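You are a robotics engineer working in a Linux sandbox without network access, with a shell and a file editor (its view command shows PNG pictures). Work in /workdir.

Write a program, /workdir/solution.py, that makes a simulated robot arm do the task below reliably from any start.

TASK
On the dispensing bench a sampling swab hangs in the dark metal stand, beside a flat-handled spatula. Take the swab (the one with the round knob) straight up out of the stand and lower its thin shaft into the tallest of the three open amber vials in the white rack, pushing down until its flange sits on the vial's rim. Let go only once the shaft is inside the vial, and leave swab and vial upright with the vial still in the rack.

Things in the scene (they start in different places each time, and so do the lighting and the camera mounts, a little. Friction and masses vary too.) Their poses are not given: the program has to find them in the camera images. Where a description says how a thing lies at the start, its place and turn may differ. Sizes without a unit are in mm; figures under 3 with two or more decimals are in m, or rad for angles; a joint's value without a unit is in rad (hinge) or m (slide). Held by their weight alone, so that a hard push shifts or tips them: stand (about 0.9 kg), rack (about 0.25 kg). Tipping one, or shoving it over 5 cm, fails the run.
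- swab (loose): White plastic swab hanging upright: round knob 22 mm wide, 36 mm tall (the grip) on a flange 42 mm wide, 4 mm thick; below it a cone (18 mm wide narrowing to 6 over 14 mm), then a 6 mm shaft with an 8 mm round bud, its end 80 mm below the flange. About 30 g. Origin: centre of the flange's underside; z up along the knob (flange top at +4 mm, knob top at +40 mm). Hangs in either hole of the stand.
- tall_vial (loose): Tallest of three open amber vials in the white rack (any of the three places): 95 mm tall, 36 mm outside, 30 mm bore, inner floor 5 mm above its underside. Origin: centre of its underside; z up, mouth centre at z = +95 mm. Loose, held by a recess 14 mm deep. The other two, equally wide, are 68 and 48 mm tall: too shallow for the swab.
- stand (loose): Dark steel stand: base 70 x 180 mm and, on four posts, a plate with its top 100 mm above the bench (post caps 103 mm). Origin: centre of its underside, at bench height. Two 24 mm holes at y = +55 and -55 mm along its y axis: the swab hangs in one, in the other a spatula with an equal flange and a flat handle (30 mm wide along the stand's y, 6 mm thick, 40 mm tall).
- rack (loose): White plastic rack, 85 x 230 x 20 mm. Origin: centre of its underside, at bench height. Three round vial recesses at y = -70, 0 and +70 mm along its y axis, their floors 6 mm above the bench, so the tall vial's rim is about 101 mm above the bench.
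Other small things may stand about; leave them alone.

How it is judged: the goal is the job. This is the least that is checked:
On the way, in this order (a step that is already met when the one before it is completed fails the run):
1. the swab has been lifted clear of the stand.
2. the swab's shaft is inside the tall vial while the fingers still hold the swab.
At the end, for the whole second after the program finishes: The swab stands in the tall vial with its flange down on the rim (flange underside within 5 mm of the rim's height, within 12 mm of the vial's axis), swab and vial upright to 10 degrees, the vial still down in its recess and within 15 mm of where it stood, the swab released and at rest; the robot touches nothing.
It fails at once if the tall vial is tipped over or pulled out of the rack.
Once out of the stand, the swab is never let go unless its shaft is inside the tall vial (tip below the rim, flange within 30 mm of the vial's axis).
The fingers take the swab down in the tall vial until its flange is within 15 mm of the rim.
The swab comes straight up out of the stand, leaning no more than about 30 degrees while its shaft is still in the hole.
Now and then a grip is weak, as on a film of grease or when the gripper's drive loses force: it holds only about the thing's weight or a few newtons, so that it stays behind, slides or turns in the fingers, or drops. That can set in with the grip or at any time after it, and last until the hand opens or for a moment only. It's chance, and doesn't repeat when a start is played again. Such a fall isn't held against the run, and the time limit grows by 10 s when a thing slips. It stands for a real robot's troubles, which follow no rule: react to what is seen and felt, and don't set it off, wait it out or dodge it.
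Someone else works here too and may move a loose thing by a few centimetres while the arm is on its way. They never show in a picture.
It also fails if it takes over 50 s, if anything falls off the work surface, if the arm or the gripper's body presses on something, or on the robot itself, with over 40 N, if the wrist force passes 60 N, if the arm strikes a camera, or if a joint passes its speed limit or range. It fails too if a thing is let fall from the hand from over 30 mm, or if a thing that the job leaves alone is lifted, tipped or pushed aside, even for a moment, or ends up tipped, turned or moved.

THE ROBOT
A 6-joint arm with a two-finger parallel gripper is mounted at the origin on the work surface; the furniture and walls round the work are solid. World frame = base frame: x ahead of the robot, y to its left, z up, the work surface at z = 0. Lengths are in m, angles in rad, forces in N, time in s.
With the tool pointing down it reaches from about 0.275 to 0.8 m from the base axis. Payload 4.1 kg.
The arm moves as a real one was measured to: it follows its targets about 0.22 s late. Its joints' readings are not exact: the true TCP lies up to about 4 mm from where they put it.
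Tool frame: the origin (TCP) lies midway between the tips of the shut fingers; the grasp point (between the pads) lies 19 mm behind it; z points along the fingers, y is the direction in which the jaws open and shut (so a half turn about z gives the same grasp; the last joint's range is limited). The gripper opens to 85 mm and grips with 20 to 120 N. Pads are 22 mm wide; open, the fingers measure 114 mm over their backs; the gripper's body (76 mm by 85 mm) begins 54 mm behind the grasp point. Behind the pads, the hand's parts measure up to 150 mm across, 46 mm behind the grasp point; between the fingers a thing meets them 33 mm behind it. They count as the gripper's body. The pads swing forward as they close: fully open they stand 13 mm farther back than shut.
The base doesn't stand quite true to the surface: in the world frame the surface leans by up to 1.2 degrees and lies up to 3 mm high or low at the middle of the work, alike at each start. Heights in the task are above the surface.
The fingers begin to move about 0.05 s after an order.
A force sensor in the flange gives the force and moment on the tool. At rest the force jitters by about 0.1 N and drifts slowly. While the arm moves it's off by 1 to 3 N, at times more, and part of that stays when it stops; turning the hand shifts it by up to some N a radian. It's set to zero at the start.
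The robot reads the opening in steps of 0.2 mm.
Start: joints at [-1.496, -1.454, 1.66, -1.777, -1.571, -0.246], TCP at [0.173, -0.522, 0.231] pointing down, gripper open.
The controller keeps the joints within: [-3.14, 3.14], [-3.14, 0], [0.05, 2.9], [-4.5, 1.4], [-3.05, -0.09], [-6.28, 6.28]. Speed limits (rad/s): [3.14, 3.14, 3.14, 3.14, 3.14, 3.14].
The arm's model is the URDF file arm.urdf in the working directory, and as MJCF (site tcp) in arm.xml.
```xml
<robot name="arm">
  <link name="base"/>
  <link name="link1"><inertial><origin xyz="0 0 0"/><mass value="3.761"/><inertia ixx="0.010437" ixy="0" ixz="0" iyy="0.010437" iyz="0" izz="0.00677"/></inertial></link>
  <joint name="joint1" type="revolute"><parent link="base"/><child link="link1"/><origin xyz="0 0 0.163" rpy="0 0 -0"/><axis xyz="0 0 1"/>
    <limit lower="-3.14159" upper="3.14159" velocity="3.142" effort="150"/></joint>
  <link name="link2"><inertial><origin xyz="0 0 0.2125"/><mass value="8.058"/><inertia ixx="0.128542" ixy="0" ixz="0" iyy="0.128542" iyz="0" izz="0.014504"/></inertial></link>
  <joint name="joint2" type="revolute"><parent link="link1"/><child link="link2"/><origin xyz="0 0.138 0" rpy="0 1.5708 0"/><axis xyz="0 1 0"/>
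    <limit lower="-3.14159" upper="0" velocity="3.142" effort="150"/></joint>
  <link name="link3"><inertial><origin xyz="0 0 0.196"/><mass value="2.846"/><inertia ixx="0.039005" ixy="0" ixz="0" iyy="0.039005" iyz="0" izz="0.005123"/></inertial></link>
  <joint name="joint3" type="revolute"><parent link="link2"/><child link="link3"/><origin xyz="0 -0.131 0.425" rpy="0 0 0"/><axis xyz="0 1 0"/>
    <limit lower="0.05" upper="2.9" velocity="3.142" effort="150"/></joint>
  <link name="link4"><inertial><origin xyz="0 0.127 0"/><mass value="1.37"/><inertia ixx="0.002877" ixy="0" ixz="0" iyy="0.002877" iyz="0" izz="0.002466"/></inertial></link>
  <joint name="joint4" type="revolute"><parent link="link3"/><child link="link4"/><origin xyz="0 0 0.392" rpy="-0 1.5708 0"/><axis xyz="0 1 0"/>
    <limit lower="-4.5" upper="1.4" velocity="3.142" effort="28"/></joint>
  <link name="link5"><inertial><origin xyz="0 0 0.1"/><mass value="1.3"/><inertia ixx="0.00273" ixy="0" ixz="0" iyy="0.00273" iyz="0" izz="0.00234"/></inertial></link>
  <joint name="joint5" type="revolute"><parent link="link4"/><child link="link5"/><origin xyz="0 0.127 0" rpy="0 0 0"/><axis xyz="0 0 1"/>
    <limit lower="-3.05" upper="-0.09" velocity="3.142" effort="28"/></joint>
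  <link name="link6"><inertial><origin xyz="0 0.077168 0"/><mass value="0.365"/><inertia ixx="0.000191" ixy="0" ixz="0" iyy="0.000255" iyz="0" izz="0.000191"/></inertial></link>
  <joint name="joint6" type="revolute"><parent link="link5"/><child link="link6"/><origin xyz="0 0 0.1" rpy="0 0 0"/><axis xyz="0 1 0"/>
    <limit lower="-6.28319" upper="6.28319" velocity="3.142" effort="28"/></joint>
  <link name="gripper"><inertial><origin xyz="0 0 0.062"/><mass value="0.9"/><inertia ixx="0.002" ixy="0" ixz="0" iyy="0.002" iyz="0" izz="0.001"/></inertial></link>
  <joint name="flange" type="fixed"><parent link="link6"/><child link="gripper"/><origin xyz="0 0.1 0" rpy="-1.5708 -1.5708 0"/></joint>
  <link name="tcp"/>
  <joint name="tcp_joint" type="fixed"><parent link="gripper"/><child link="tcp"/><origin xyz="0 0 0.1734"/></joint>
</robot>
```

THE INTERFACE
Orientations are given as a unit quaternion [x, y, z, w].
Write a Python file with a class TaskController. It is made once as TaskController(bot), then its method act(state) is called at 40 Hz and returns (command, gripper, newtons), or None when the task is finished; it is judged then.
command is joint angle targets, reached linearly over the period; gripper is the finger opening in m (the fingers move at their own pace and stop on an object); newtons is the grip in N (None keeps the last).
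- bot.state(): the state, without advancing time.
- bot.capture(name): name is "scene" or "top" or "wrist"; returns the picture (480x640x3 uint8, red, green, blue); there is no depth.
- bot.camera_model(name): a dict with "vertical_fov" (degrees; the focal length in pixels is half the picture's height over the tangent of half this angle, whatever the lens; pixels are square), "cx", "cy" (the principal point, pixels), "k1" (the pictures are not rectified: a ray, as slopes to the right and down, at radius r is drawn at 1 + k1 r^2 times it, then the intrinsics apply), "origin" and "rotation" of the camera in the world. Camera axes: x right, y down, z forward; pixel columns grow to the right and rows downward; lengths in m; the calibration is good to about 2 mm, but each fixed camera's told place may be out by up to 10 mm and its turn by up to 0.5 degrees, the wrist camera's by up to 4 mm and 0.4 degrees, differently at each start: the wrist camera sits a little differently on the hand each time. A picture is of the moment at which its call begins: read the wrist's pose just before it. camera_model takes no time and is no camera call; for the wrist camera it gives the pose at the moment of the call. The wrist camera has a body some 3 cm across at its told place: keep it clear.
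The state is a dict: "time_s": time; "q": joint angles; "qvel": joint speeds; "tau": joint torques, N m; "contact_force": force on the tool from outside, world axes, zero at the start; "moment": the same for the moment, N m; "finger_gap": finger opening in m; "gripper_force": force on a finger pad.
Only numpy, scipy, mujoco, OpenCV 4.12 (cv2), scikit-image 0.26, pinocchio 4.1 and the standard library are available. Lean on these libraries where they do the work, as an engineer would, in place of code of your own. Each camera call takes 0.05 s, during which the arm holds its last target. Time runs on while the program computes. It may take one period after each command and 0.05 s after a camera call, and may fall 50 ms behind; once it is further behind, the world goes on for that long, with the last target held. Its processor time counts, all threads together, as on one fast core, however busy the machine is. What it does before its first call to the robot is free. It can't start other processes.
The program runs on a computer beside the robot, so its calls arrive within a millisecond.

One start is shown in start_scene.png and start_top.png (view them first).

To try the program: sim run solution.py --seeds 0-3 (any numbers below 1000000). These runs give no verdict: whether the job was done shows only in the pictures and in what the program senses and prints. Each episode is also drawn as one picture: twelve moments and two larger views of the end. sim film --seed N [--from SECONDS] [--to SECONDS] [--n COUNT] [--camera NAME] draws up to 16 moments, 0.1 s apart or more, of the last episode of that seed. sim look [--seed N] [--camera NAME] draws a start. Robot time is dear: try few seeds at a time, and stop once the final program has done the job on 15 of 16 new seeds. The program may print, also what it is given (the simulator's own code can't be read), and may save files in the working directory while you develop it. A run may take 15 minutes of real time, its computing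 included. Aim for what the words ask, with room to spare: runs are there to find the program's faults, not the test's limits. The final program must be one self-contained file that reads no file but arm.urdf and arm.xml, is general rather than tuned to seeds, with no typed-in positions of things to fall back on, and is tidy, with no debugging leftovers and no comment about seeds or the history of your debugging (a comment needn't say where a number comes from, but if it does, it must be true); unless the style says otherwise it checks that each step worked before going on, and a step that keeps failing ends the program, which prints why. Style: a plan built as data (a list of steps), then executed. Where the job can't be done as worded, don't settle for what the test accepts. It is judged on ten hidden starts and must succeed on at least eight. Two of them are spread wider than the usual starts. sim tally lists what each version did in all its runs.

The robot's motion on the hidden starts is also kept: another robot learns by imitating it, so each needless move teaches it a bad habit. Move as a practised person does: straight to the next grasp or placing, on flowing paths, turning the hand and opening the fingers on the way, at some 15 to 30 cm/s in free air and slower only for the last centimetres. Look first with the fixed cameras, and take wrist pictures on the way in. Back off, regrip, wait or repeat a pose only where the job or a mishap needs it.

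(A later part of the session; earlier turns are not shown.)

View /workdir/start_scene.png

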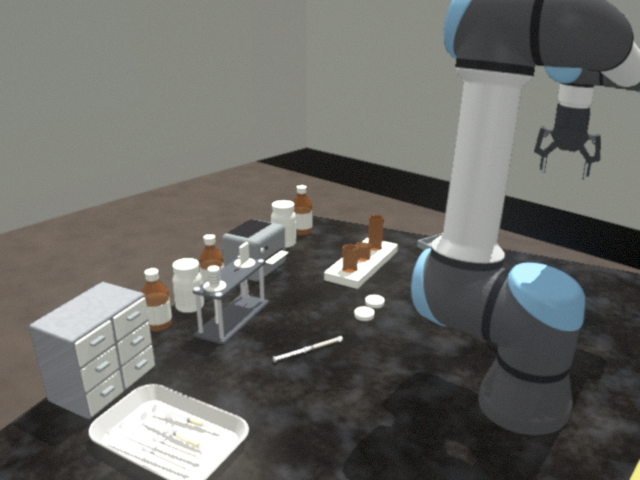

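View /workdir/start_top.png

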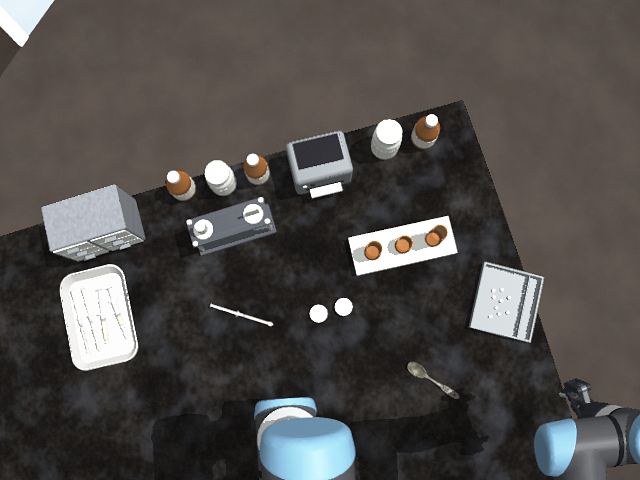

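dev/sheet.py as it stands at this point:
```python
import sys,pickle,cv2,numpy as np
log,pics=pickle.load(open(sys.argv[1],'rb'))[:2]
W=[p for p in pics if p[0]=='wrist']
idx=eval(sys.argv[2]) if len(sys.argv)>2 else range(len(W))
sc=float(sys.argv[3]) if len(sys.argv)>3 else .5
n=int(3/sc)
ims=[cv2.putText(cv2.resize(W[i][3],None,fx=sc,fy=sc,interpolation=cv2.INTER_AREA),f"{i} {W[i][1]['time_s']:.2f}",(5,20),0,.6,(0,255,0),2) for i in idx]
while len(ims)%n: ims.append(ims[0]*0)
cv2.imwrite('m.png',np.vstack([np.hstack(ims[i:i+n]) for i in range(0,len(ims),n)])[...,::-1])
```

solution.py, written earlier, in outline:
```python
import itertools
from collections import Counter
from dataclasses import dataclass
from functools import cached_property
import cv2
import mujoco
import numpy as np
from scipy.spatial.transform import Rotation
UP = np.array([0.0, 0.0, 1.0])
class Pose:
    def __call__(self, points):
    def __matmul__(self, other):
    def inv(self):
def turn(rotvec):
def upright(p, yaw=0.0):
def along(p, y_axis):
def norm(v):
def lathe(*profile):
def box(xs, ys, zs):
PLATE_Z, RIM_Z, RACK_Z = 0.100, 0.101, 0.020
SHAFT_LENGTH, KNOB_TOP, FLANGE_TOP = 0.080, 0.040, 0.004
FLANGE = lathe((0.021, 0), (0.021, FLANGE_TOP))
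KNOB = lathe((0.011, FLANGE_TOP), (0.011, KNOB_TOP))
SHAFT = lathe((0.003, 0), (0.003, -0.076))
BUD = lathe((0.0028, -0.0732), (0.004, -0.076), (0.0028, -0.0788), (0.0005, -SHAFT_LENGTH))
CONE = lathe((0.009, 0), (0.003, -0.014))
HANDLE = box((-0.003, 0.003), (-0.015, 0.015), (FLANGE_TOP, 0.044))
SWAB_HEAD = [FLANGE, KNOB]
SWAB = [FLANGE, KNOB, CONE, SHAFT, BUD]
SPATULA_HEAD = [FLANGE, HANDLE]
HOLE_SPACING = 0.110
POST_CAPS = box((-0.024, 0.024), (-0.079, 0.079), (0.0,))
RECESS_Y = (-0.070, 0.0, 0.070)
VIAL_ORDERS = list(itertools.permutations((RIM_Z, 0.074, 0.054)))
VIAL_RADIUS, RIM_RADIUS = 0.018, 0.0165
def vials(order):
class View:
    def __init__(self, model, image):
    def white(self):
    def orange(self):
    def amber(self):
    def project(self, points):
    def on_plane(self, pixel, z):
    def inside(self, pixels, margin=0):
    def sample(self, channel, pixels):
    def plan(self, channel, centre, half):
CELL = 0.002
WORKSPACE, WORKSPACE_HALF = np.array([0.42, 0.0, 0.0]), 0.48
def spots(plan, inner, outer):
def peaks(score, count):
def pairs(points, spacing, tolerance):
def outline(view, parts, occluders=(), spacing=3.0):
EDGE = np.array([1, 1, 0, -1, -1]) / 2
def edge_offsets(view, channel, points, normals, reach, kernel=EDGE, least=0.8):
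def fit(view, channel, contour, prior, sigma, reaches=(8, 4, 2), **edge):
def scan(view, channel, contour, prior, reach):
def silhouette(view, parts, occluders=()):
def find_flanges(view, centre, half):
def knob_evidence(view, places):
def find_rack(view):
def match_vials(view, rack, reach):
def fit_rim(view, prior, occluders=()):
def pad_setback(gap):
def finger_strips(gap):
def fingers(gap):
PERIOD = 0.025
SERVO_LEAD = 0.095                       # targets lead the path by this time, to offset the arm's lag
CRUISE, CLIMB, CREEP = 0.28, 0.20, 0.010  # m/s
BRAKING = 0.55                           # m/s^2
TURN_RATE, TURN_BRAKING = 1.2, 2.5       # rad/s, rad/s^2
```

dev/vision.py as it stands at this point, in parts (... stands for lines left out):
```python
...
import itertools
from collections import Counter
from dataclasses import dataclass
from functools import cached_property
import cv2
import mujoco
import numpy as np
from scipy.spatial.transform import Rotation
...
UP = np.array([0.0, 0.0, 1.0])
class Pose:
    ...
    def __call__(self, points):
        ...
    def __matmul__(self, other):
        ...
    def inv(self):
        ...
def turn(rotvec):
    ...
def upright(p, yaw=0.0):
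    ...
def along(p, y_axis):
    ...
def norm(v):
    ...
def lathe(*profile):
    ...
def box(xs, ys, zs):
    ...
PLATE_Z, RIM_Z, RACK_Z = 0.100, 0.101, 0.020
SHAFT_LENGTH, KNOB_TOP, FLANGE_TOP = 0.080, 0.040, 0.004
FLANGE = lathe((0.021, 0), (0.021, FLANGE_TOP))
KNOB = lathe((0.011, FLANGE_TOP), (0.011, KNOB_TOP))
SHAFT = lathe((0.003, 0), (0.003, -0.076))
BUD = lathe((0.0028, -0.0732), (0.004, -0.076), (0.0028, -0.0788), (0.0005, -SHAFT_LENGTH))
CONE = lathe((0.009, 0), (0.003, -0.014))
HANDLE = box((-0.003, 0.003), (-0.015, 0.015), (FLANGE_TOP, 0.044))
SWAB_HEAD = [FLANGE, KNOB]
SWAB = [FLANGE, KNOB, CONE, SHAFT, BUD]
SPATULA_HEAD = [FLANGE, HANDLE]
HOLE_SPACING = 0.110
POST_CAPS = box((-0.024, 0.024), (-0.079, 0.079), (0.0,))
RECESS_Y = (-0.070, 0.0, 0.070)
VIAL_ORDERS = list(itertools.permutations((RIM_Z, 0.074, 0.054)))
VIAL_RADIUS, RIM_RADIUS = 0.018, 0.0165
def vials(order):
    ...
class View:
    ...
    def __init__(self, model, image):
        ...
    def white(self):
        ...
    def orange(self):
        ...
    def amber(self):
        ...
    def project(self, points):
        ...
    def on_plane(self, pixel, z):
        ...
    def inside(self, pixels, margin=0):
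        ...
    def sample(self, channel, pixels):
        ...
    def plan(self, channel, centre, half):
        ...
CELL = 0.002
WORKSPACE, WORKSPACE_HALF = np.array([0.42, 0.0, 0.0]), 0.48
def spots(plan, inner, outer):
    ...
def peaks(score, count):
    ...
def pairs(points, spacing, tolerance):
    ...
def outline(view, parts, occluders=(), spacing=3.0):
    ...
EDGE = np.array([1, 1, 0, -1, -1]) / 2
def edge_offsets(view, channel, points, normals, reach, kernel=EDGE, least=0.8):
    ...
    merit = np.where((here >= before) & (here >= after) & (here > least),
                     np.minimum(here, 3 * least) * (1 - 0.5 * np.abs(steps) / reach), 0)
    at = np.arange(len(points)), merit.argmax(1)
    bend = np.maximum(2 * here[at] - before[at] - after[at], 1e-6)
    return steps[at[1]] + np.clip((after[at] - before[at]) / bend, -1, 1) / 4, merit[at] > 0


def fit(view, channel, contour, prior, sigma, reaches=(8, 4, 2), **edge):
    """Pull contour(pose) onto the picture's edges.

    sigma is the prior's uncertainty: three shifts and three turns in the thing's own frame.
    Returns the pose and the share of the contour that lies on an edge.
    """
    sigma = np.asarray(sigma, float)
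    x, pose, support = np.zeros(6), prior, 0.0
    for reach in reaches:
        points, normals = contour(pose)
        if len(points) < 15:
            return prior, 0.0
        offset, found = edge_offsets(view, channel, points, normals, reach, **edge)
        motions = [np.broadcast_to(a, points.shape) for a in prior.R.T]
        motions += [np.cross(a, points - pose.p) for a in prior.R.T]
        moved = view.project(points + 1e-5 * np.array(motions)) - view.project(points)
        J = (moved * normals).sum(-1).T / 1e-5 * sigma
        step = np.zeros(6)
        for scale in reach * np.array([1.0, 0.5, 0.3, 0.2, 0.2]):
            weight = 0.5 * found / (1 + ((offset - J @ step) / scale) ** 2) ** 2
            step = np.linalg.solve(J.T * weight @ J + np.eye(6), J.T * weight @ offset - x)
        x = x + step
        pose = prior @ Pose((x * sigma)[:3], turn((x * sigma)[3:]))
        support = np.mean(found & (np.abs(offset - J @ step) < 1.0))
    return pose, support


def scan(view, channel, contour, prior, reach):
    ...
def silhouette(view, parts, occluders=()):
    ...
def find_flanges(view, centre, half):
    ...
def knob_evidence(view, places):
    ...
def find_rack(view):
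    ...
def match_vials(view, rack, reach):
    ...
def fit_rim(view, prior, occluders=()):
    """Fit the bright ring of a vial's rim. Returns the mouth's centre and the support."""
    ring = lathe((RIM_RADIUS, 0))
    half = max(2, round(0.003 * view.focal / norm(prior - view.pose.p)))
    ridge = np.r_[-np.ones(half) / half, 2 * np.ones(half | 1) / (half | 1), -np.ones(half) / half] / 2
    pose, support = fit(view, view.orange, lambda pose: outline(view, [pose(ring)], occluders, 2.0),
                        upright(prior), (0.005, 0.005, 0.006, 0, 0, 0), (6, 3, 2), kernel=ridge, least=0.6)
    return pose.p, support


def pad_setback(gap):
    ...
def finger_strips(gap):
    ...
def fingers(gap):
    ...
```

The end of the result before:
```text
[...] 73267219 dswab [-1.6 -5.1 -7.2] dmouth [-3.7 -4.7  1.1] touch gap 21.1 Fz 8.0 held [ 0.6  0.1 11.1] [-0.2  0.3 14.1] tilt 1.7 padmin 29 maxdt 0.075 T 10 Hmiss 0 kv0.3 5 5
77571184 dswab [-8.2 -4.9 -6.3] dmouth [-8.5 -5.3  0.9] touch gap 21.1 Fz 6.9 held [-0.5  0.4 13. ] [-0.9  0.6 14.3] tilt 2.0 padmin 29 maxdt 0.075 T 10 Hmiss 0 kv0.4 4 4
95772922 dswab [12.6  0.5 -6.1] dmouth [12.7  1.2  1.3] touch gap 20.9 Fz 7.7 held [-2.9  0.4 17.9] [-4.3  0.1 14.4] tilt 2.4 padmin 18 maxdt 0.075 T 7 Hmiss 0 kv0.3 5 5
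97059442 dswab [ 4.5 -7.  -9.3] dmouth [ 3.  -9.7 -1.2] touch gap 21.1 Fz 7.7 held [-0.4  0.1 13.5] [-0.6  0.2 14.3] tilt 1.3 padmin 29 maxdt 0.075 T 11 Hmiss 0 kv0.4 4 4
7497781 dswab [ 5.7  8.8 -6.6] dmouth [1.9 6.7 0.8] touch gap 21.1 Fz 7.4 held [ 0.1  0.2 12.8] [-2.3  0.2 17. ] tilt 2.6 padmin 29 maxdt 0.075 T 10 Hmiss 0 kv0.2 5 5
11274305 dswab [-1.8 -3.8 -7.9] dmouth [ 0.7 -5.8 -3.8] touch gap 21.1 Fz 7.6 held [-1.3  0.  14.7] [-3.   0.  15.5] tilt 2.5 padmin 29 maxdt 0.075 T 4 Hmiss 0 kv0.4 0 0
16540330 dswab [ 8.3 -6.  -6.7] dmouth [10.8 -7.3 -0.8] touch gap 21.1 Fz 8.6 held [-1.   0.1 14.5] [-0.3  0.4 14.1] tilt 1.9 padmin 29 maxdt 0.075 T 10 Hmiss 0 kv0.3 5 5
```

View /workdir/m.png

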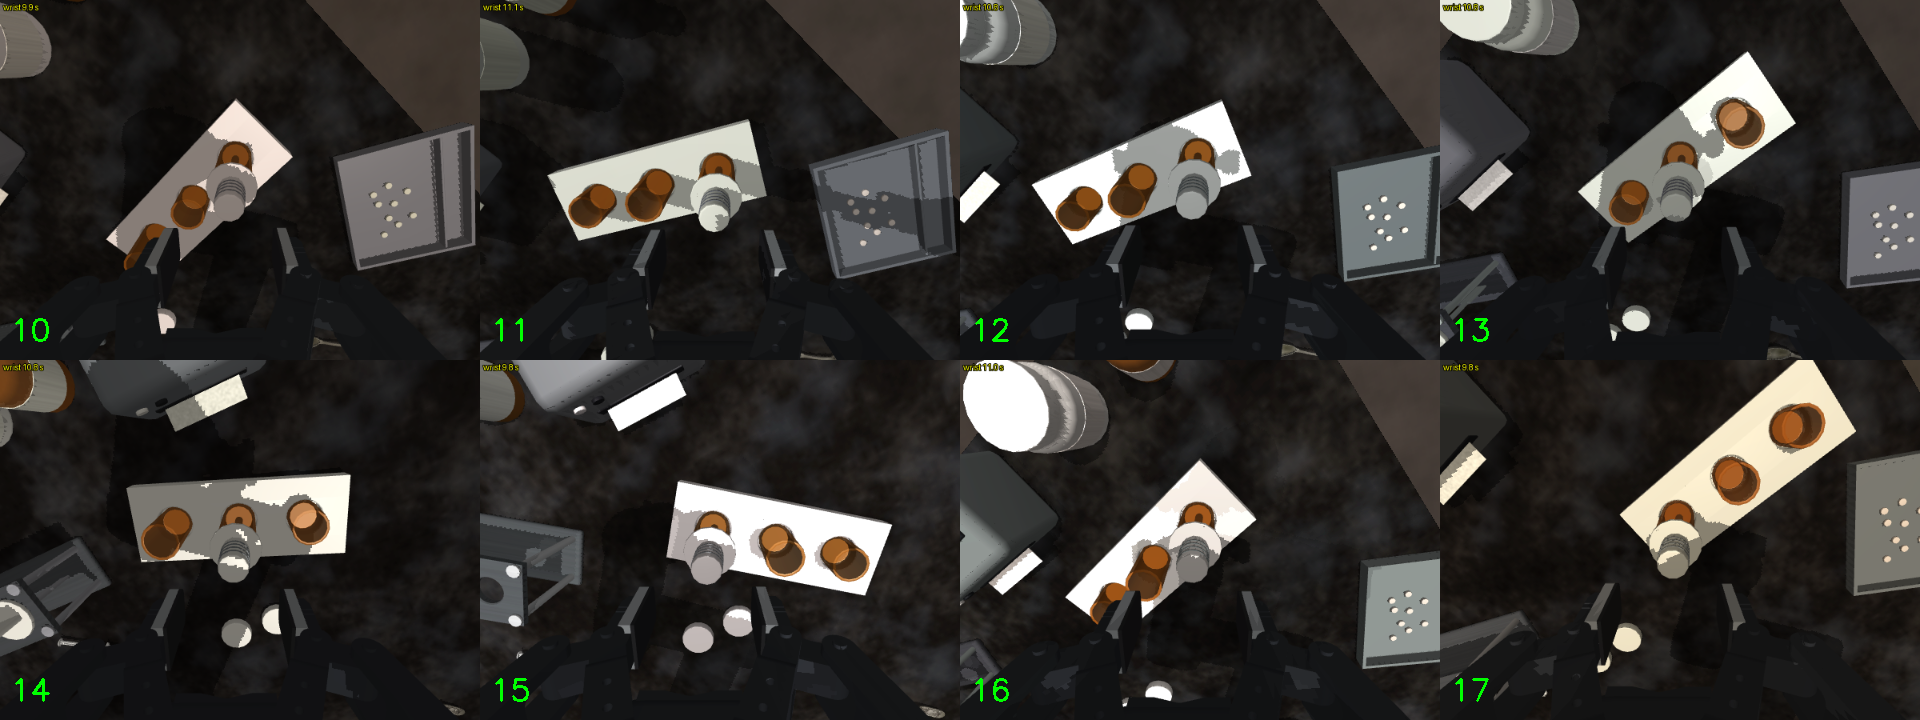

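```bash
cd /workdir; python3 dev/rep.py data/run_11274305.pkl; python3 dev/sheet.py data/run_11274305.pkl; cp m.png m2.png; python3 dev/rep.py data/run_95772922.pkl; python3 dev/sheet.py data/run_95772922.pkl; python3 -c "
import cv2,numpy as np;cv2.imwrite('m.png',np.vstack([cv2.imread('m2.png'),cv2.imread('m.png')]))"
```

View /workdir/m.png

View /workdir/p.png

```text
2 0.10 [ 173.4 -521.9  231.3] swab [516. 102. 100.] mouth [514. -92. 101.] - held [ 0.  0. 14.] [0. 0. 0.] - 157ms kv0.4 0
3 2.00 [ 401.8 -109.4  230.1] swab [516. 102. 100.] mouth [514. -92. 101.] - held [ 0.  0. 14.] [0. 0. 0.] - 5ms kv0.4 0
4 2.25 [434.6 -49.5 230.2] swab [516. 102. 100.] mouth [514. -92. 101.] - held [ 0.  0. 14.] [0. 0. 0.] - 16ms kv0.4 0
5 2.50 [468.1  11.5 230.4] swab [516. 102. 100.] mouth [514. -92. 101.] - held [ 0.  0. 14.] [0. 0. 0.] - 23ms kv0.4 0
6 2.75 [497.5  65.4 217.3] swab [516. 102. 100.] mouth [514. -92. 101.] - held [ 0.  0. 14.] [0. 0. 0.] - 36ms kv0.7 0
7 3.00 [512.6  94.6 182.3] swab [516.1  98.8  94.1] mouth [514. -92. 101.] T held [ 0.  0. 14.] [0. 0. 0.] - 29ms kv1.7 0
8 3.25 [516.3  99.9 152.5] swab [514.6  97.9  91.9] mouth [514. -92. 101.] T held [ 0.  0. 14.] [0. 0. 0.] - 28ms kv2.9 0
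9 3.50 [516.4  98.9 125.8] swab [514.2  98.2  92.1] mouth [514. -92. 101.] T held [ 0.  0. 14.] [0. 0. 0.] - 16ms kv2.9 0
10 3.75 [516.1  98.8 109.6] swab [514.2  98.2  92.1] mouth [514. -92. 101.] - held [ 0.  0. 14.] [0. 0. 0.] - 18ms kv2.9 0
11 4.10 [516.3  98.7 108.4] swab [514.2  98.2  92.1] mouth [514. -92. 101.] - held [-1.3  0.  14.7] [-0.  -0.3 -0. ] H 14ms kv2.9 0
12 4.35 [516.   98.8 118.9] swab [514.2  98.2  92.1] mouth [514. -92. 101.] - held [-2.7 -0.3 16.1] [-0.  -0.9  0. ] H 11ms kv2.9 0
13 4.60 [516.8  98.7 164.1] swab [514.2  98.2  92.1] mouth [514. -92. 101.] - held [-3.  -0.1 15.9] [-0.2 -1.6 -0. ] H 14ms kv2.9 0
14 4.85 [517.   98.4 213.8] swab [514.2  98.2  92.1] mouth [514. -92. 101.] - held [-3.2 -0.1 16.2] [-0.3 -1.6 -0. ] H 34ms kv2.9 0
15 5.10 [516.8  76.1 251. ] swab [514.2  98.2  92.1] mouth [514. -92. 101.] - held [-1.6  0.  14. ] [-0.4 -2.1 -0. ] H 31ms kv2.9 0
16 5.35 [517.2  13.8 265. ] swab [514.2  98.2  92.1] mouth [514. -92. 101.] - held [-0.9  0.1 13. ] [-0.4 -2.3 -0. ] H 31ms kv2.9 0
17 5.60 [516.2 -48.6 263. ] swab [514.2  98.2  92.1] mouth [514. -92. 101.] - held [-0.9  0.1 12.9] [-0.4 -2.4 -0. ] H 29ms kv2.9 0
18 5.85 [515.1 -82.9 235.8] swab [514.2  98.2  92.1] mouth [514.7 -97.8  97.2] T held [-0.9  0.1 13. ] [-0.4 -2.4 -0. ] H 35ms kv2.9 0
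19 6.10 [515.1 -95.  210. ] swab [514.2  98.2  92.1] mouth [514.7 -97.8  97.2] - held [-0.9  0.2 13. ] [-0.5 -2.4 -0. ] H 13ms kv2.9 0
20 6.35 [515.4 -97.9 181.7] swab [514.2  98.2  92.1] mouth [514.7 -97.8  97.2] - held [-1.4 -0.3 12.1] [-0.7 -1.9 -0. ] H 15ms kv2.9 0
21 6.60 [515.7 -98.4 151.9] swab [514.2  98.2  92.1] mouth [514.7 -97.8  97.2] - held [-2.  -0.2 13.6] [-0.7 -2.  -0. ] H 15ms kv2.9 0
22 6.85 [516.  -98.5 126.5] swab [514.2  98.2  92.1] mouth [514.7 -97.8  97.2] - held [-2.9  0.  15.4] [-0.6 -2.4 -0. ] H 14ms kv2.9 0
23 7.10 [516.6 -98.4 117.8] swab [514.2  98.2  92.1] mouth [514.7 -97.8  97.2] - held [-3.   0.  15.5] [-0.6 -2.4 -0. ] H 17ms kv2.9 0
24 7.35 [517.  -98.4 115. ] swab [514.2  98.2  92.1] mouth [514.7 -97.8  97.2] - held [-3.   0.  15.5] [-0.5 -2.4 -0. ] H 15ms kv2.9 0
25 8.50 [517.3 -98.5 175.3] swab [514.2  98.2  92.1] mouth [514.7 -97.8  97.2] - held [-3.   0.  15.5] [-0.5 -2.4 -0. ] - 10ms kv2.9 0
2 0.10 [ 173.4 -521.9  231.3] swab [428.  66. 100.] mouth [ 529.8 -332.9  101. ] - held [ 0.  0. 14.] [0. 0. 0.] - 200ms kv0.3 5
3 1.73 [ 332.  -160.1  230.1] swab [428.  66. 100.] mouth [ 529.8 -332.9  101. ] - held [ 0.  0. 14.] [0. 0. 0.] - 6ms kv0.3 5
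4 1.98 [359.1 -97.5 230.1] swab [428.  66. 100.] mouth [ 529.8 -332.9  101. ] - held [ 0.  0. 14.] [0. 0. 0.] - 18ms kv0.3 5
5 2.23 [386.7 -33.8 230.2] swab [428.  66. 100.] mouth [ 529.8 -332.9  101. ] - held [ 0.  0. 14.] [0. 0. 0.] - 25ms kv0.3 5
6 2.48 [411.6  24.  219.7] swab [443.3  66.9  99.1] mouth [ 529.8 -332.9  101. ] T held [ 0.  0. 14.] [0. 0. 0.] - 35ms kv1.0 5
7 2.73 [430.3  56.2 187.2] swab [444.   66.4  99.1] mouth [ 529.8 -332.9  101. ] T held [ 0.  0. 14.] [0. 0. 0.] - 31ms kv1.7 5
8 2.98 [443.   65.7 160.5] swab [441.7  66.1  94.1] mouth [ 529.8 -332.9  101. ] T held [ 0.  0. 14.] [0. 0. 0.] - 34ms kv2.3 5
9 3.23 [444.2  66.3 135.1] swab [440.8  66.3  93.5] mouth [ 529.8 -332.9  101. ] T held [ 0.  0. 14.] [0. 0. 0.] - 32ms kv2.3 5
10 3.48 [444.   66.4 116. ] swab [440.6  66.5  93.9] mouth [ 529.8 -332.9  101. ] T held [ 0.  0. 14.] [0. 0. 0.] - 18ms kv2.3 5
11 3.85 [444.2  66.3 113.4] swab [440.6  66.5  93.9] mouth [ 529.8 -332.9  101. ] - held [-2.9  0.4 17.9] [ 0.  -1.3 -0. ] H 17ms kv2.3 5
12 4.10 [443.9  66.4 124. ] swab [440.6  66.5  93.9] mouth [ 529.8 -332.9  101. ] - held [-3.2  0.1 18.7] [ 0.  -1.6  0. ] H 14ms kv2.3 5
13 4.35 [444.7  66.3 169.2] swab [440.6  66.5  93.9] mouth [ 529.8 -332.9  101. ] - held [-3.   0.1 18.2] [ 0.  -1.8 -0. ] H 16ms kv2.3 5
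14 4.60 [445.1  65.4 218.4] swab [440.6  66.5  93.9] mouth [ 529.8 -332.9  101. ] - held [-2.9  0.1 18.1] [ 0.  -1.9 -0. ] H 16ms kv2.3 5
15 4.85 [450.7  39.6 254.4] swab [440.6  66.5  93.9] mouth [ 529.8 -332.9  101. ] - held [-2.8  0.2 17.7] [-0.  -2.1 -0. ] H 18ms kv2.3 5
16 5.10 [465.  -22.9 267.5] swab [440.6  66.5  93.9] mouth [ 529.8 -332.9  101. ] - held [-2.7  0.1 17.7] [ 0.  -2.1  0. ] H 15ms kv2.3 5
17 5.35 [479.9 -91.  268.4] swab [440.6  66.5  93.9] mouth [ 529.8 -332.9  101. ] - held [-2.8  0.1 17.7] [ 0.  -2.2 -0. ] H 14ms kv2.3 5
18 5.60 [ 494.8 -159.3  268.6] swab [440.6  66.5  93.9] mouth [ 529.8 -332.9  101. ] - held [-2.8  0.1 17.7] [ 0.1 -2.2  0. ] H 33ms kv2.3 5
19 5.85 [ 509.7 -227.8  268.7] swab [440.6  66.5  93.9] mouth [ 529.8 -332.9  101. ] - held [-2.7  0.1 17.6] [ 0.1 -2.3  0. ] H 35ms kv2.3 5
20 6.10 [ 522.9 -289.7  267. ] swab [440.6  66.5  93.9] mouth [ 529.8 -332.9  101. ] - held [-2.7  0.1 17.6] [ 0.1 -2.3  0. ] H 36ms kv2.3 5
21 6.35 [ 529.8 -324.3  241.8] swab [440.6  66.5  93.9] mouth [ 542.  -333.   100.9] T held [-2.7  0.1 17.6] [ 0.  -2.4  0. ] H 34ms kv2.3 5
22 6.60 [ 537.1 -333.6  219.1] swab [440.6  66.5  93.9] mouth [ 542.5 -331.7  102.3] T held [-2.8  0.1 17.7] [ 0.  -2.4 -0. ] H 34ms kv2.3 5
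23 6.85 [ 544.  -333.3  196.4] swab [440.6  66.5  93.9] mouth [ 542.5 -331.7  102.3] - held [-2.9  0.1 17.7] [-0.  -2.4 -0. ] H 15ms kv2.3 5
24 7.10 [ 544.5 -332.9  166.3] swab [440.6  66.5  93.9] mouth [ 542.5 -331.7  102.3] - held [-3.   0.1 18.2] [-0.  -1.9 -0. ] H 14ms kv2.3 5
25 7.35 [ 544.6 -332.8  139.1] swab [440.6  66.5  93.9] mouth [ 542.5 -331.7  102.3] - held [-3.   0.2 18.3] [-0.1 -1.8 -0. ] H 12ms kv2.3 5
26 7.60 [ 544.6 -332.8  127.7] swab [440.6  66.5  93.9] mouth [ 542.5 -331.7  102.3] - held [-3.   0.2 18.4] [-0.1 -1.7 -0. ] H 14ms kv2.3 5
27 7.85 [ 544.6 -332.8  123.9] swab [440.6  66.5  93.9] mouth [ 542.5 -331.7  102.3] - held [-3.1  0.2 18.5] [-0.2 -1.7 -0. ] H 15ms kv2.3 5
28 8.10 [ 544.8 -333.   121.6] swab [440.6  66.5  93.9] mouth [ 542.5 -331.7  102.3] - held [-3.7  0.2 18.5] [-0.2 -1.7 -0. ] H 15ms kv2.3 5
29 8.35 [ 545.1 -333.1  119.1] swab [440.6  66.5  93.9] mouth [ 542.5 -331.7  102.3] - held [-3.9  0.1 16.7] [-0.2 -1.4 -0. ] H 14ms kv2.3 5
30 8.60 [ 545.5 -333.4  116.6] swab [440.6  66.5  93.9] mouth [ 542.5 -331.7  102.3] - held [-4.3  0.1 14.4] [-0.3 -1.1 -0. ] H 12ms kv2.3 5
31 9.75 [ 546.  -333.9  176.9] swab [440.6  66.5  93.9] mouth [ 542.5 -331.7  102.3] - held [-4.3  0.1 14.4] [-0.3 -1.1 -0. ] - 12ms kv2.3 5
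```

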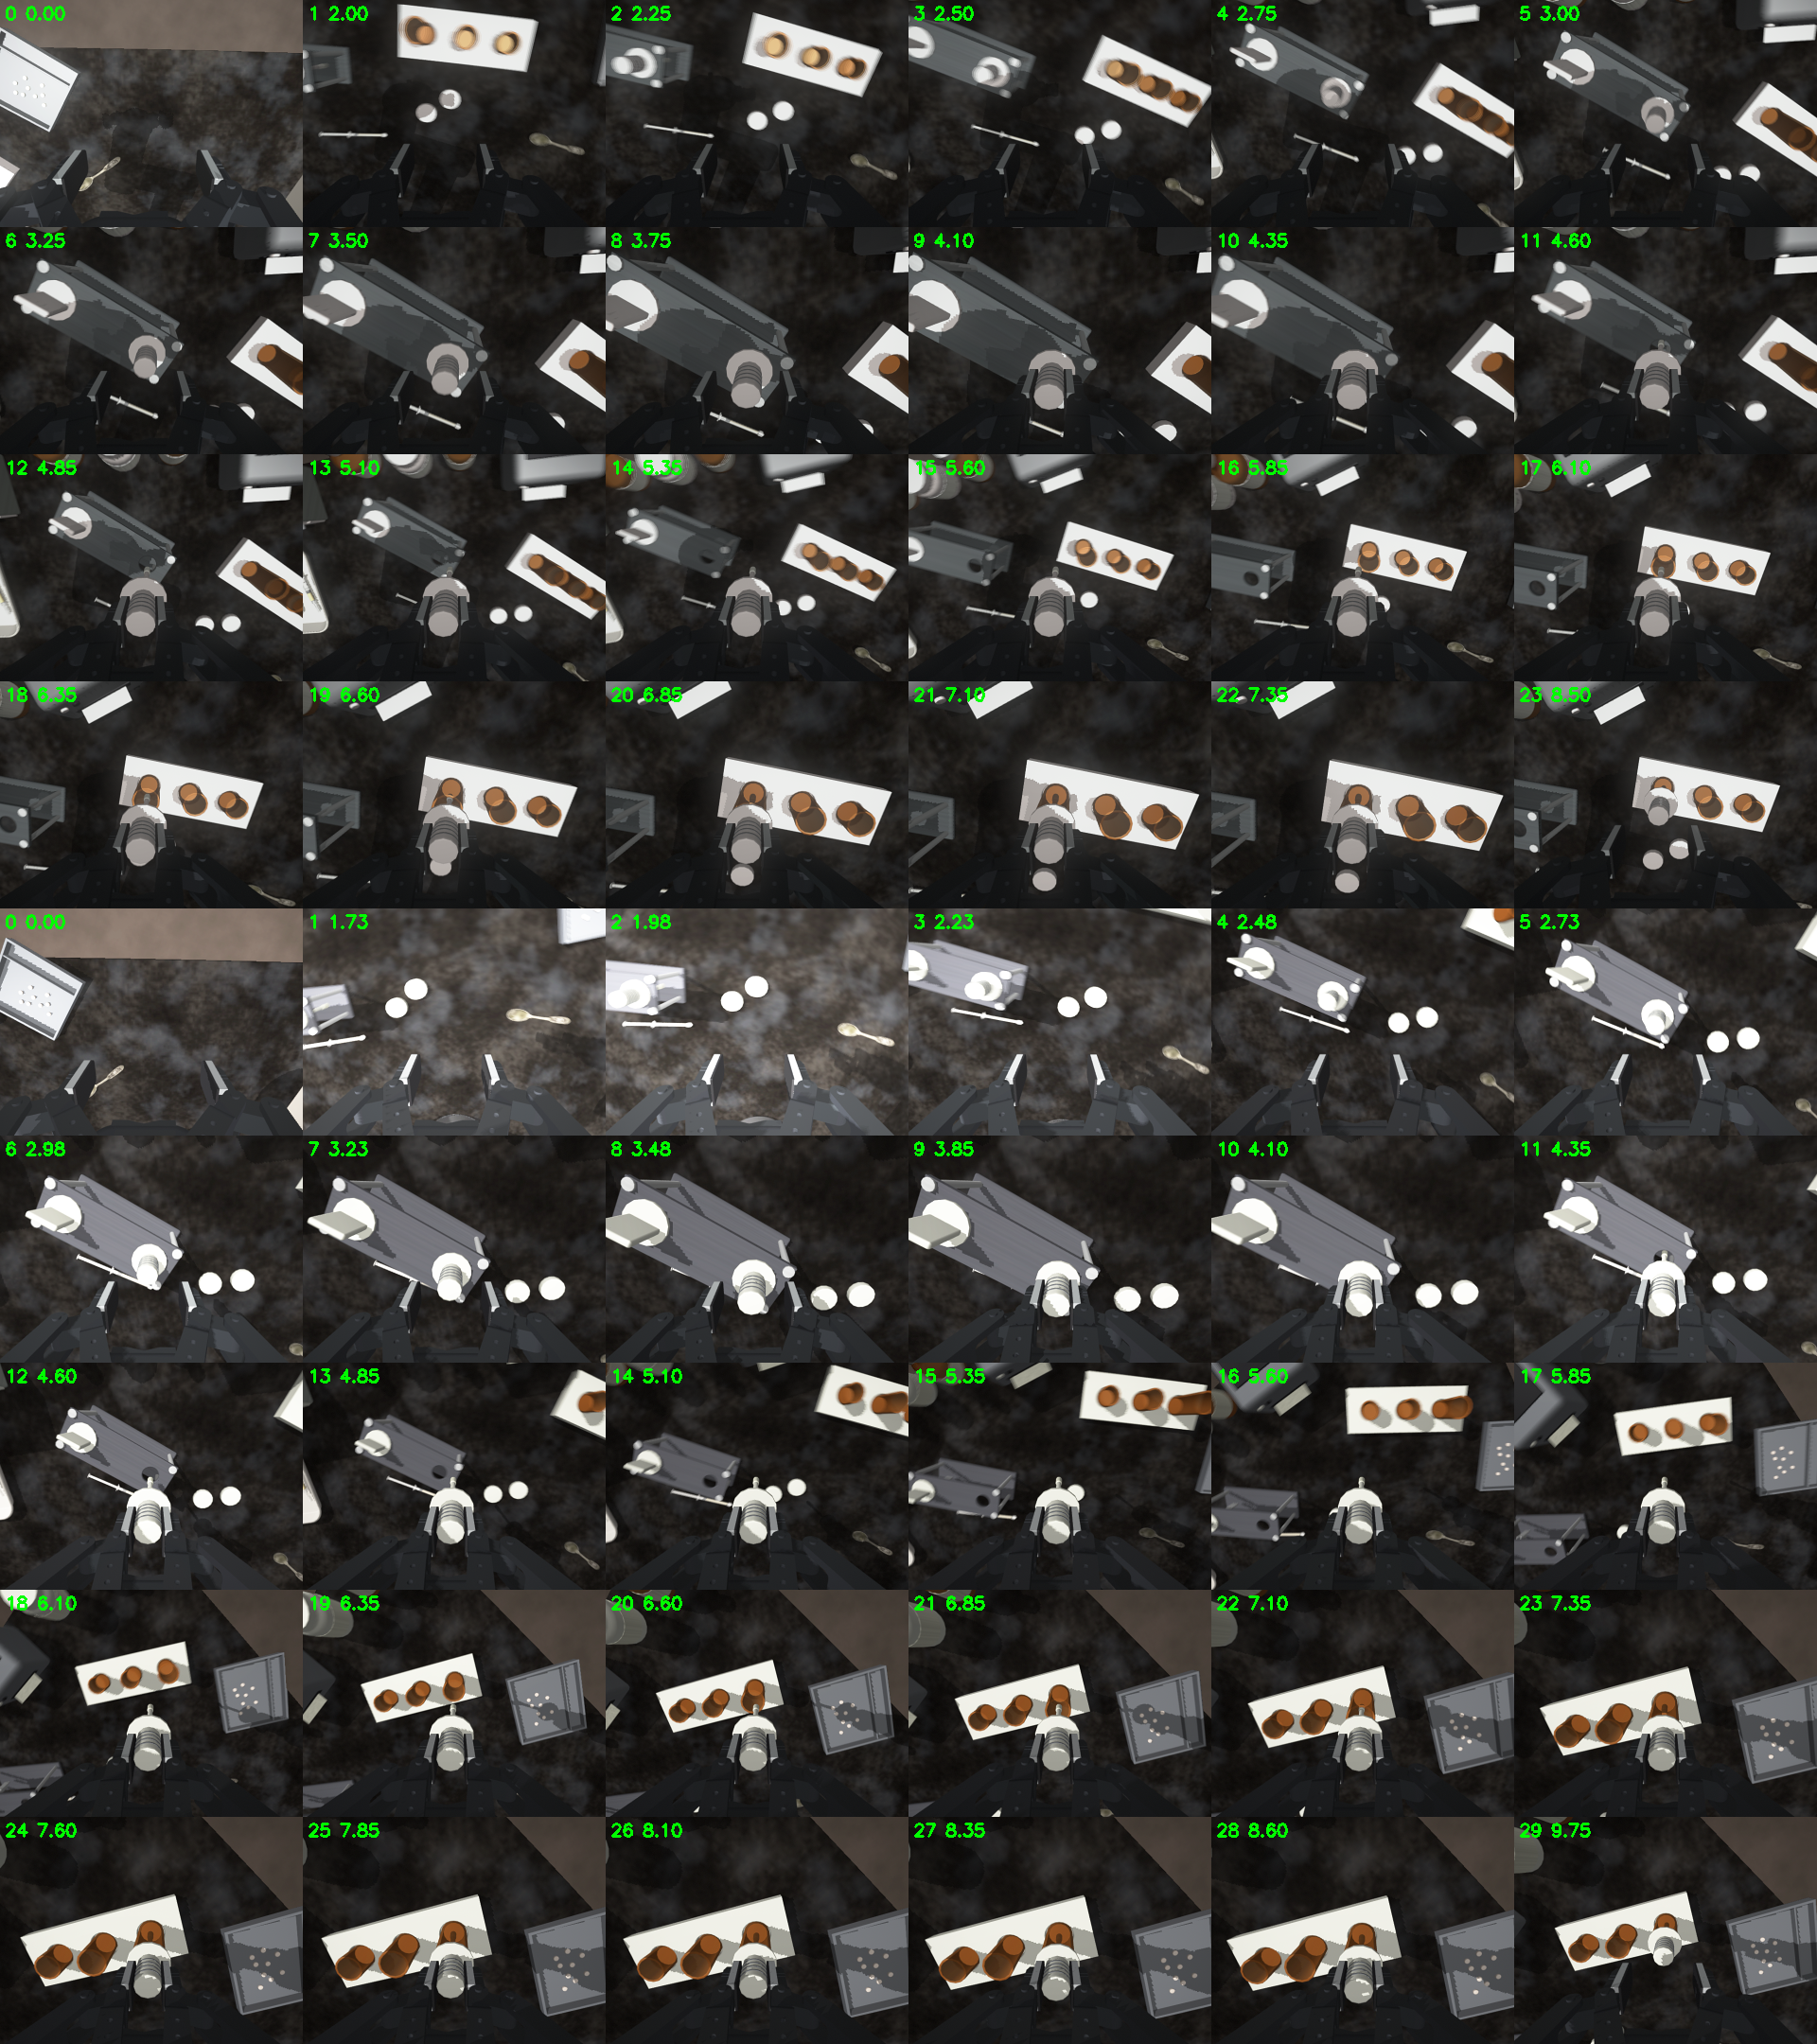

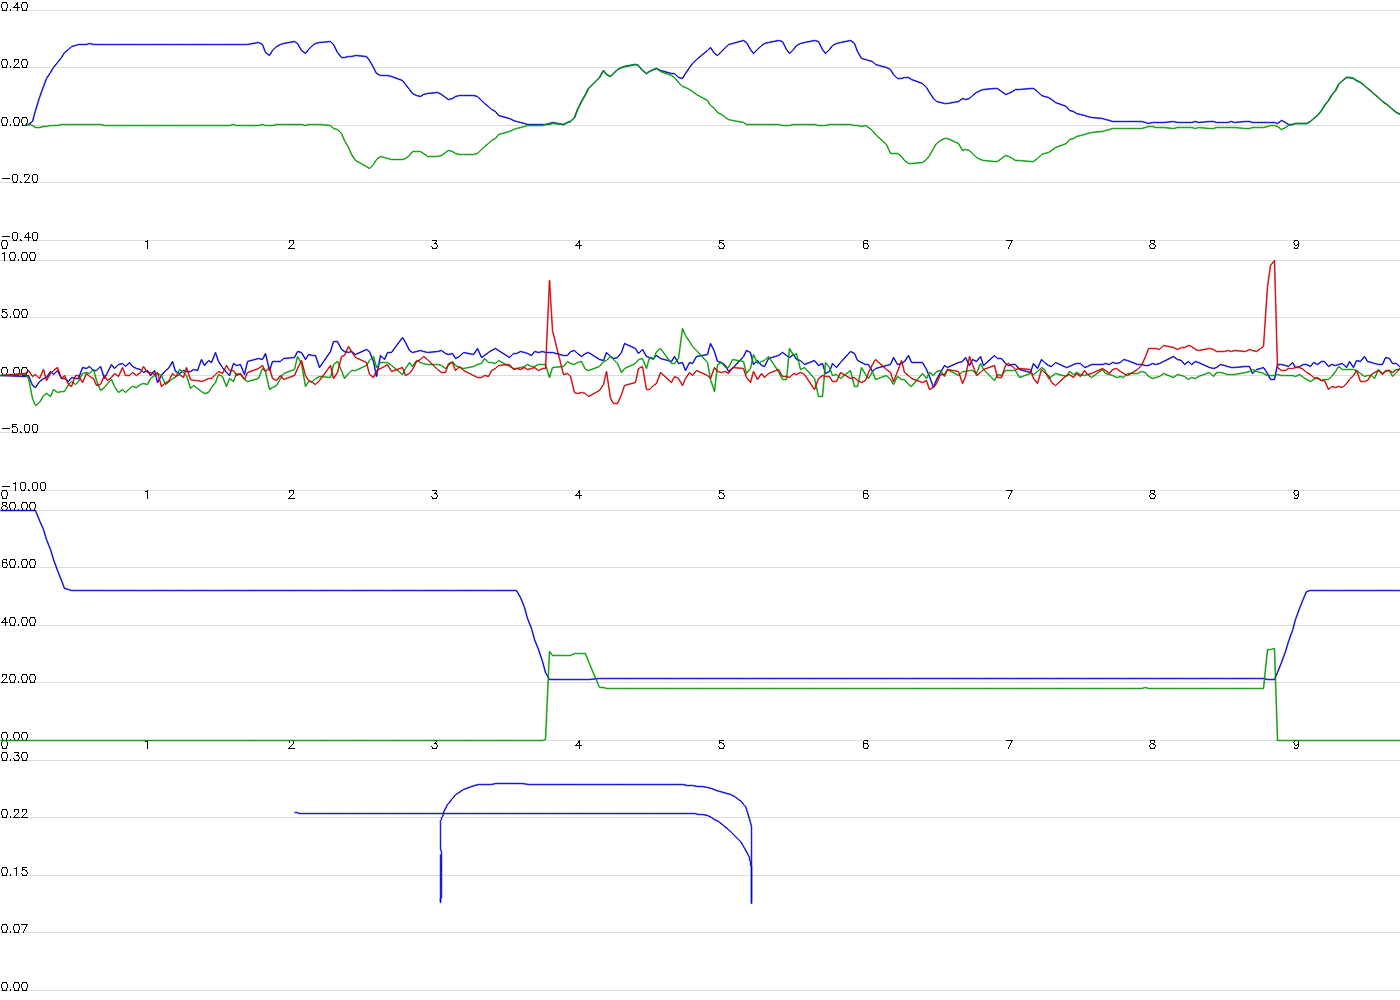

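```bash
cd /workdir; cat > dev/t4.py <<'E'
import sys;sys.path.insert(0,'dev')
from vision import *
import vision,pickle,glob
sys.path.insert(0,'.');from solution import Arm
A=Arm();np.set_printoptions(precision=1,suppress=True,linewidth=250)
for f in sorted(glob.glob('data/run*')):
    log,pics,notes=pickle.load(open(f,'rb'));a=[];b=[]
    for n in notes[1:-1]:
        _,st,m,im=pics[n['i']];v=View(m,im);T=A.pose(st['q']);T=Pose(T.p,T.R);v.pose.p+=T.R@n['mount']
        if st['finger_gap']>.04:
            tr=notes[-1]['swab'];p0=np.r_[notes[0]['swab'][:2],.1]
            if not v.inside(v.project(p0),25):continue
            c=silhouette(v,SWAB_HEAD,[T(q) for q in fingers(st['finger_gap'])])
            p=scan(v,v.white,c,upright(p0),.065);e0=np.linalg.norm(p.p[:2]-tr[:2])*1e3
            p,s=fit(v,v.white,c,p,(.005,.005,.008,0,0,0),(8,5,3,2))
            a.append(f'{e0:.0f}>{(p.p-tr)*1e3}{s:.2f}')
        elif T.p[2]>.17:
            tr=notes[-1]['mouth'];p0=np.r_[notes[0]['mouth'][:2],.101]
            if not v.inside(v.project(p0),25):continue
            sw=T@Pose(n['hp'],n['hR']);hid=[sw(q) for q in (FLANGE,SHAFT,BUD)]
            body=silhouette(v,[lathe((VIAL_RADIUS,RACK_Z-RIM_Z),(VIAL_RADIUS,0))],hid)
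            p=scan(v,v.orange,body,upright(p0),.03).p;e0=np.linalg.norm(p[:2]-tr[:2])*1e3
            p,s=fit_rim(v,p,hid)
            b.append(f'{e0:.0f}>{(p-tr)*1e3}{s:.2f}')
    print(f,'\n S',' '.join(a),'\n R',' '.join(b))
E
python3 dev/t4.py
python3 - <<'E'
s=open('/workdir/dev/vision.py').read()
s=s.replace('''        for scale in reach * np.array([1.0, 0.5, 0.3, 0.2, 0.2]):''','''        for scale in 0.8 + reach * np.array([1.0, 0.6, 0.4, 0.3, 0.2]):''')
s=s.replace('''reaches=(8, 4, 2), **edge''','''reaches=(8, 5, 3, 2), **edge''').replace("(6, 3, 2), kernel","(6, 4, 3, 2), kernel")
open('/workdir/dev/vision.py','w').write(s)
E
echo; python3 dev/t4.py
```

```text
data/run_11274305.pkl 
 S 2>[ 1.7 -1.1  9.2]0.59 3>[ 4.6  1.3 12.1]0.53 4>[ 4.4  0.2 11.4]0.48 4>[1.9 0.6 2. ]0.77 4>[ 0.4 -0.3  0.1]0.88 4>[ 0.2 -0.   0.3]0.81 4>[0.8 0.1 1.4]0.80 
 R 2>[ 0.4 -0.6  2.8]0.60 4>[-0.3 -2.5  1.5]0.36 4>[ 0.1 -0.2  1.8]0.52 2>[0.1 0.4 2.8]0.54 1>[-0.  -0.  -0.1]0.93 2>[0.2 0.7 0.2]0.97 1>[0.4 1.1 1.2]0.87
data/run_16540330.pkl 
 S 4>[ 1.4 -0.1  0.3]0.84 4>[ 1.4  0.5 -1.7]1.00 5>[ 1.2 -0.6  0.4]0.97 4>[ 1.2 -0.6  1.2]0.87 4>[ 0.6 -0.3  0.5]0.77 3>[ 0.1 -0.   0.2]0.73 
 R 3>[ 0.  -2.1  2.3]0.86 2>[ 0.3 -1.5  1.4]0.94 1>[ 0.1 -0.7  0.5]0.97 1>[-0.   0.  -0.1]1.00 0>[-0.   0.6  0.2]0.96 1>[0.1 0.8 1.3]0.90
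data/run_60685645.pkl 
 S 3>[1.2 2.8 0.9]0.58 3>[1.2 1.9 1.1]0.93 3>[1.1 0.5 1.3]1.00 3>[0.3 0.1 1.2]0.92 
 R 2>[ 1.1 -0.4 -0.6]0.32 2>[ 0.3 -1.8 -2. ]0.70 1>[-0.1 -1.2 -2.2]0.86 2>[-0.6 -0.8 -3.1]0.97 1>[-0.9 -0.4 -3.3]0.87 1>[-0.9 -0.1 -3. ]0.85 0>[-0.5 -0.1 -1.6]0.77
data/run_70739733.pkl 
 S 3>[ 0.1  1.9 -0.9]0.89 3>[ 0.5  0.8 -0.8]1.00 3>[ 0.5  0.1 -0.3]1.00 3>[ 0.4 -0.1  0.2]0.87 3>[ 0.3 -0.1  0.3]0.84 3>[0.1 0.  0.2]0.79 
 R 4>[ 1.9 -3.6  2.3]0.62 3>[ 0.9 -2.2  1.1]0.86 1>[ 0.7 -1.   1.1]0.74 2>[ 0.5 -0.6  0.2]0.76 1>[-0.2  0.1 -0.6]0.80 1>[-0.1  0.   1.1]0.85
data/run_73267219.pkl 
 S 3>[ 1.2  2.4 -2.3]0.66 3>[ 0.9  1.2 -1.6]1.00 3>[ 0.7  0.2 -0.6]1.00 3>[ 0.3 -0.1 -0.6]0.91 3>[ 0.1 -0.1 -0.2]0.80 3>[0.1 0.  0.2]0.80 
 R 4>[-0.  -3.3  0.3]0.52 3>[ 0.4 -2.1  0.9]0.97 1>[ 0.1 -1.3 -0.6]0.80 1>[-0.  -0.5 -1. ]0.97 1>[-0.1  0.  -0.2]0.95 0>[-0.1  0.2  0.3]0.84
data/run_7497781.pkl 
 S 4>[ 1.5  1.6 -2.2]0.60 3>[ 1.1  0.9 -2.2]0.99 3>[ 0.8 -0.2 -1. ]0.98 3>[ 0.1 -0.5 -1.1]0.88 3>[-0.5 -0.4 -1.4]0.77 3>[-0.  -0.2 -0.3]0.72 3>[0.1 0.  0.3]0.65 
 R 5>[ 0.9 -3.4  0.5]0.62 3>[ 0.4 -1.3  0.8]0.97 2>[ 0.1 -0.6 -0.1]0.97 1>[-0.1  0.1 -0.4]0.96 0>[-0.3  0.6 -0.5]0.90 0>[-0.   0.9  0.5]0.93
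data/run_77571184.pkl 
 S 4>[ 1.5  2.  -3. ]0.72 3>[ 1.5  0.1 -0.4]0.97 3>[ 1.4 -0.4  0.1]1.00 2>[ 0.7 -0.4 -0.5]0.89 2>[ 0.3 -0.2 -0. ]0.80 3>[0.1 0.  0.2]0.73 
 R 4>[ 1.2 -1.6  3. ]0.77 3>[ 0.6 -1.2  1.5]0.93 1>[ 0.2 -0.6  0. ]0.84 1>[-0.2  0.  -0.6]1.00 1>[-0.2  0.6 -0. ]0.91 1>[0.  0.8 1.1]0.81
data/run_95772922.pkl 
 S 59>[ -6.8 -58.3   7.2]0.22 3>[ 2.2 -1.8 10.3]0.58 4>[2.7 0.4 5.2]0.70 5>[ 3.4 -0.1  5.5]0.81 4>[ 1.1 -0.5  0.4]0.74 4>[ 0.4 -0.2  0.1]0.72 4>[0.2 0.  0.3]0.65 
 R 9>[-0.9 -9.7 -0.6]0.41 7>[-1.  -3.1 -2.6]0.51 4>[-0.5 -4.1 -2.1]0.55 2>[-0.6 -1.3 -1.6]0.75 1>[-0. -0.  0.]0.80 1>[-0.6  0.5 -0.3]0.81
data/run_97059442.pkl 
 S 6>[ 1.2  2.  -0.7]0.65 3>[1.5 0.8 0.6]0.97 4>[1.2 0.3 0.5]1.00 4>[0.7 0.1 0.2]0.92 4>[0.4 0.  0.3]0.82 4>[0.1 0.1 0.3]0.77 
 R 1>[1.1 0.3 2.1]0.84 1>[ 0.7 -0.3  1.2]0.86 1>[ 0.4 -0.7  0.1]0.95 1>[-0.  -0.7 -0.8]1.00 1>[ 0.3 -0.1  0.9]0.80 1>[-0.3  0.4  0.1]0.87 2>[0.  0.  1.6]0.83

data/run_11274305.pkl 
 S 2>[ 1.7 -4.1 15.1]0.45 3>[ 5.  -0.3 15.5]0.46 4>[ 4.1  0.2 11.2]0.45 4>[1.7 0.6 1.8]0.77 4>[ 0.4 -0.3 -0.1]0.87 4>[ 0. -0.  0.]0.82 4>[0.7 0.  1.2]0.81 
 R 2>[ 0.5 -0.3  3.2]0.61 4>[-0.2 -2.3  2.1]0.36 4>[ 0.2 -0.1  1.7]0.52 2>[-0.5 -0.3 -0.6]0.60 1>[-0.3 -0.1 -1.3]0.94 2>[ 0.1  0.7 -0.1]0.97 1>[0.4 1.1 0.8]0.87
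data/run_16540330.pkl 
 S 4>[ 1.5  1.3 -1.6]0.83 4>[ 1.3  1.1 -3.2]1.00 5>[ 1.  -0.4 -0.7]1.00 4>[ 1.  -0.6  0.5]0.88 4>[ 0.4 -0.3 -0. ]0.80 3>[ 0.  -0.  -0.1]0.72 
 R 3>[ 0.4 -0.8  4.5]0.90 2>[ 0.3 -1.3  1.9]0.97 1>[ 0.2 -0.6  0.8]0.97 1>[ 0.1 -0.   0.2]1.00 0>[0.  0.5 0.4]0.94 1>[0.3 0.7 2. ]0.90
data/run_60685645.pkl 
 S 3>[ 1.1  6.4 -4. ]0.82 3>[ 1.1  2.4 -0.5]0.97 3>[1.  0.6 0.4]1.00 3>[0.1 0.1 0.2]0.94 
 R 2>[ 1.1 -0.5 -0.5]0.32 2>[ 0.5 -1.1 -1. ]0.70 1>[-0.  -1.1 -1.9]0.86 2>[-0.4 -0.8 -2.5]0.96 1>[-0.7 -0.5 -2.8]0.89 1>[-0.9 -0.1 -2.8]0.85 0>[-0.2 -0.2 -1. ]0.74
data/run_70739733.pkl 
 S 3>[ 0.2  2.8 -2. ]0.88 3>[ 0.4  1.1 -1.8]1.00 3>[ 0.4  0.2 -0.8]1.00 3>[ 0.3 -0.1 -0.4]0.91 3>[ 0.3 -0.1  0.1]0.89 3>[0.1 0.  0.2]0.81 
 R 4>[ 1.9 -1.6  5.4]0.64 3>[ 1.  -2.   1.8]0.86 1>[ 1. -1.  2.]0.73 2>[ 0.4 -0.6  0.2]0.76 1>[-0.1  0.1 -0.3]0.80 1>[ 0.3 -0.3  2.1]0.88
data/run_73267219.pkl 
 S 3>[ 1.   5.3 -6.3]0.88 3>[ 0.8  1.6 -2.6]1.00 3>[ 0.6  0.2 -1.2]1.00 3>[ 0.1 -0.1 -1.3]0.92 3>[-0.2 -0.1 -0.6]0.84 3>[0.1 0.  0.2]0.81 
 R 4>[ 0.3 -2.   1.9]0.55 3>[ 0.5 -1.8  1.7]0.99 1>[ 0.2 -1.1 -0.1]0.80 1>[ 0.2 -0.5 -0.3]0.99 1>[ 0.1 -0.1  0.4]0.95 0>[-0.1  0.1  0.6]0.84
data/run_7497781.pkl 
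 S 4>[ 1.6  5.5 -7.6]0.86 3>[ 1.1  1.4 -3.4]1.00 3>[ 0.7 -0.1 -1.7]1.00 3>[-0.1 -0.4 -2.2]0.90 3>[-0.9 -0.4 -2.4]0.80 3>[-0.2 -0.2 -0.6]0.71 3>[0.1 0.  0.1]0.67 
 R 5>[ 1.5 -0.5  5.2]0.77 3>[ 0.5 -1.1  1.4]0.99 2>[ 0.2 -0.6  0.2]0.97 1>[ 0. -0.  0.]0.96 0>[-0.1  0.5 -0. ]0.91 0>[0.2 0.8 1.3]0.95
data/run_77571184.pkl 
 S 4>[ 1.5  3.8 -6.1]0.89 3>[ 1.5  0.3 -1.1]1.00 3>[ 1.3 -0.4 -0.5]1.00 2>[ 0.5 -0.4 -0.9]0.88 2>[ 0.2 -0.2 -0.4]0.80 3>[-0.  0. -0.]0.74 
 R 4>[2.1 1.1 6.9]0.94 3>[ 0.8 -1.   2.1]0.94 1>[ 0.3 -0.6  0.3]0.82 1>[-0.1  0.  -0.2]1.00 1>[-0.1  0.5  0.3]0.91 1>[0.2 0.7 1.5]0.82
data/run_95772922.pkl 
 S 59>[ -6.9 -58.4   8.3]0.22 3>[ 2.6 -4.2 15.4]0.55 4>[ 3.1 -0.5  8.3]0.67 5>[ 3.3 -0.1  5.1]0.88 4>[ 0.8 -0.4 -0.5]0.76 4>[ 0.2 -0.2 -0.3]0.73 4>[-0.1  0.1 -0.1]0.66 
 R 9>[-0.6 -8.5  1.7]0.39 7>[-0.8 -3.1 -2.3]0.53 4>[-0.9 -3.8 -4.9]0.58 2>[-0.5 -1.4 -1.4]0.75 1>[ 0.  -0.   0.1]0.80 1>[-0.4  0.4  0.2]0.81
data/run_97059442.pkl 
 S 6>[ 0.8  4.7 -4.9]0.91 3>[ 1.4  1.  -0.2]1.00 4>[ 1.2  0.4 -0.1]1.00 4>[ 0.5  0.1 -0.4]0.92 4>[ 0.3  0.  -0.2]0.84 4>[0.1 0.1 0.2]0.79 
 R 1>[1.2 1.2 3.2]0.84 1>[ 0.7 -0.2  1.4]0.86 1>[ 0.3 -0.8 -0.1]0.95 1>[-0.1 -0.7 -0.9]1.00 1>[ 0.1 -0.   0.6]0.80 1>[-0.5  0.4 -0.3]0.86 2>[0.1 0.  1.9]0.83
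```

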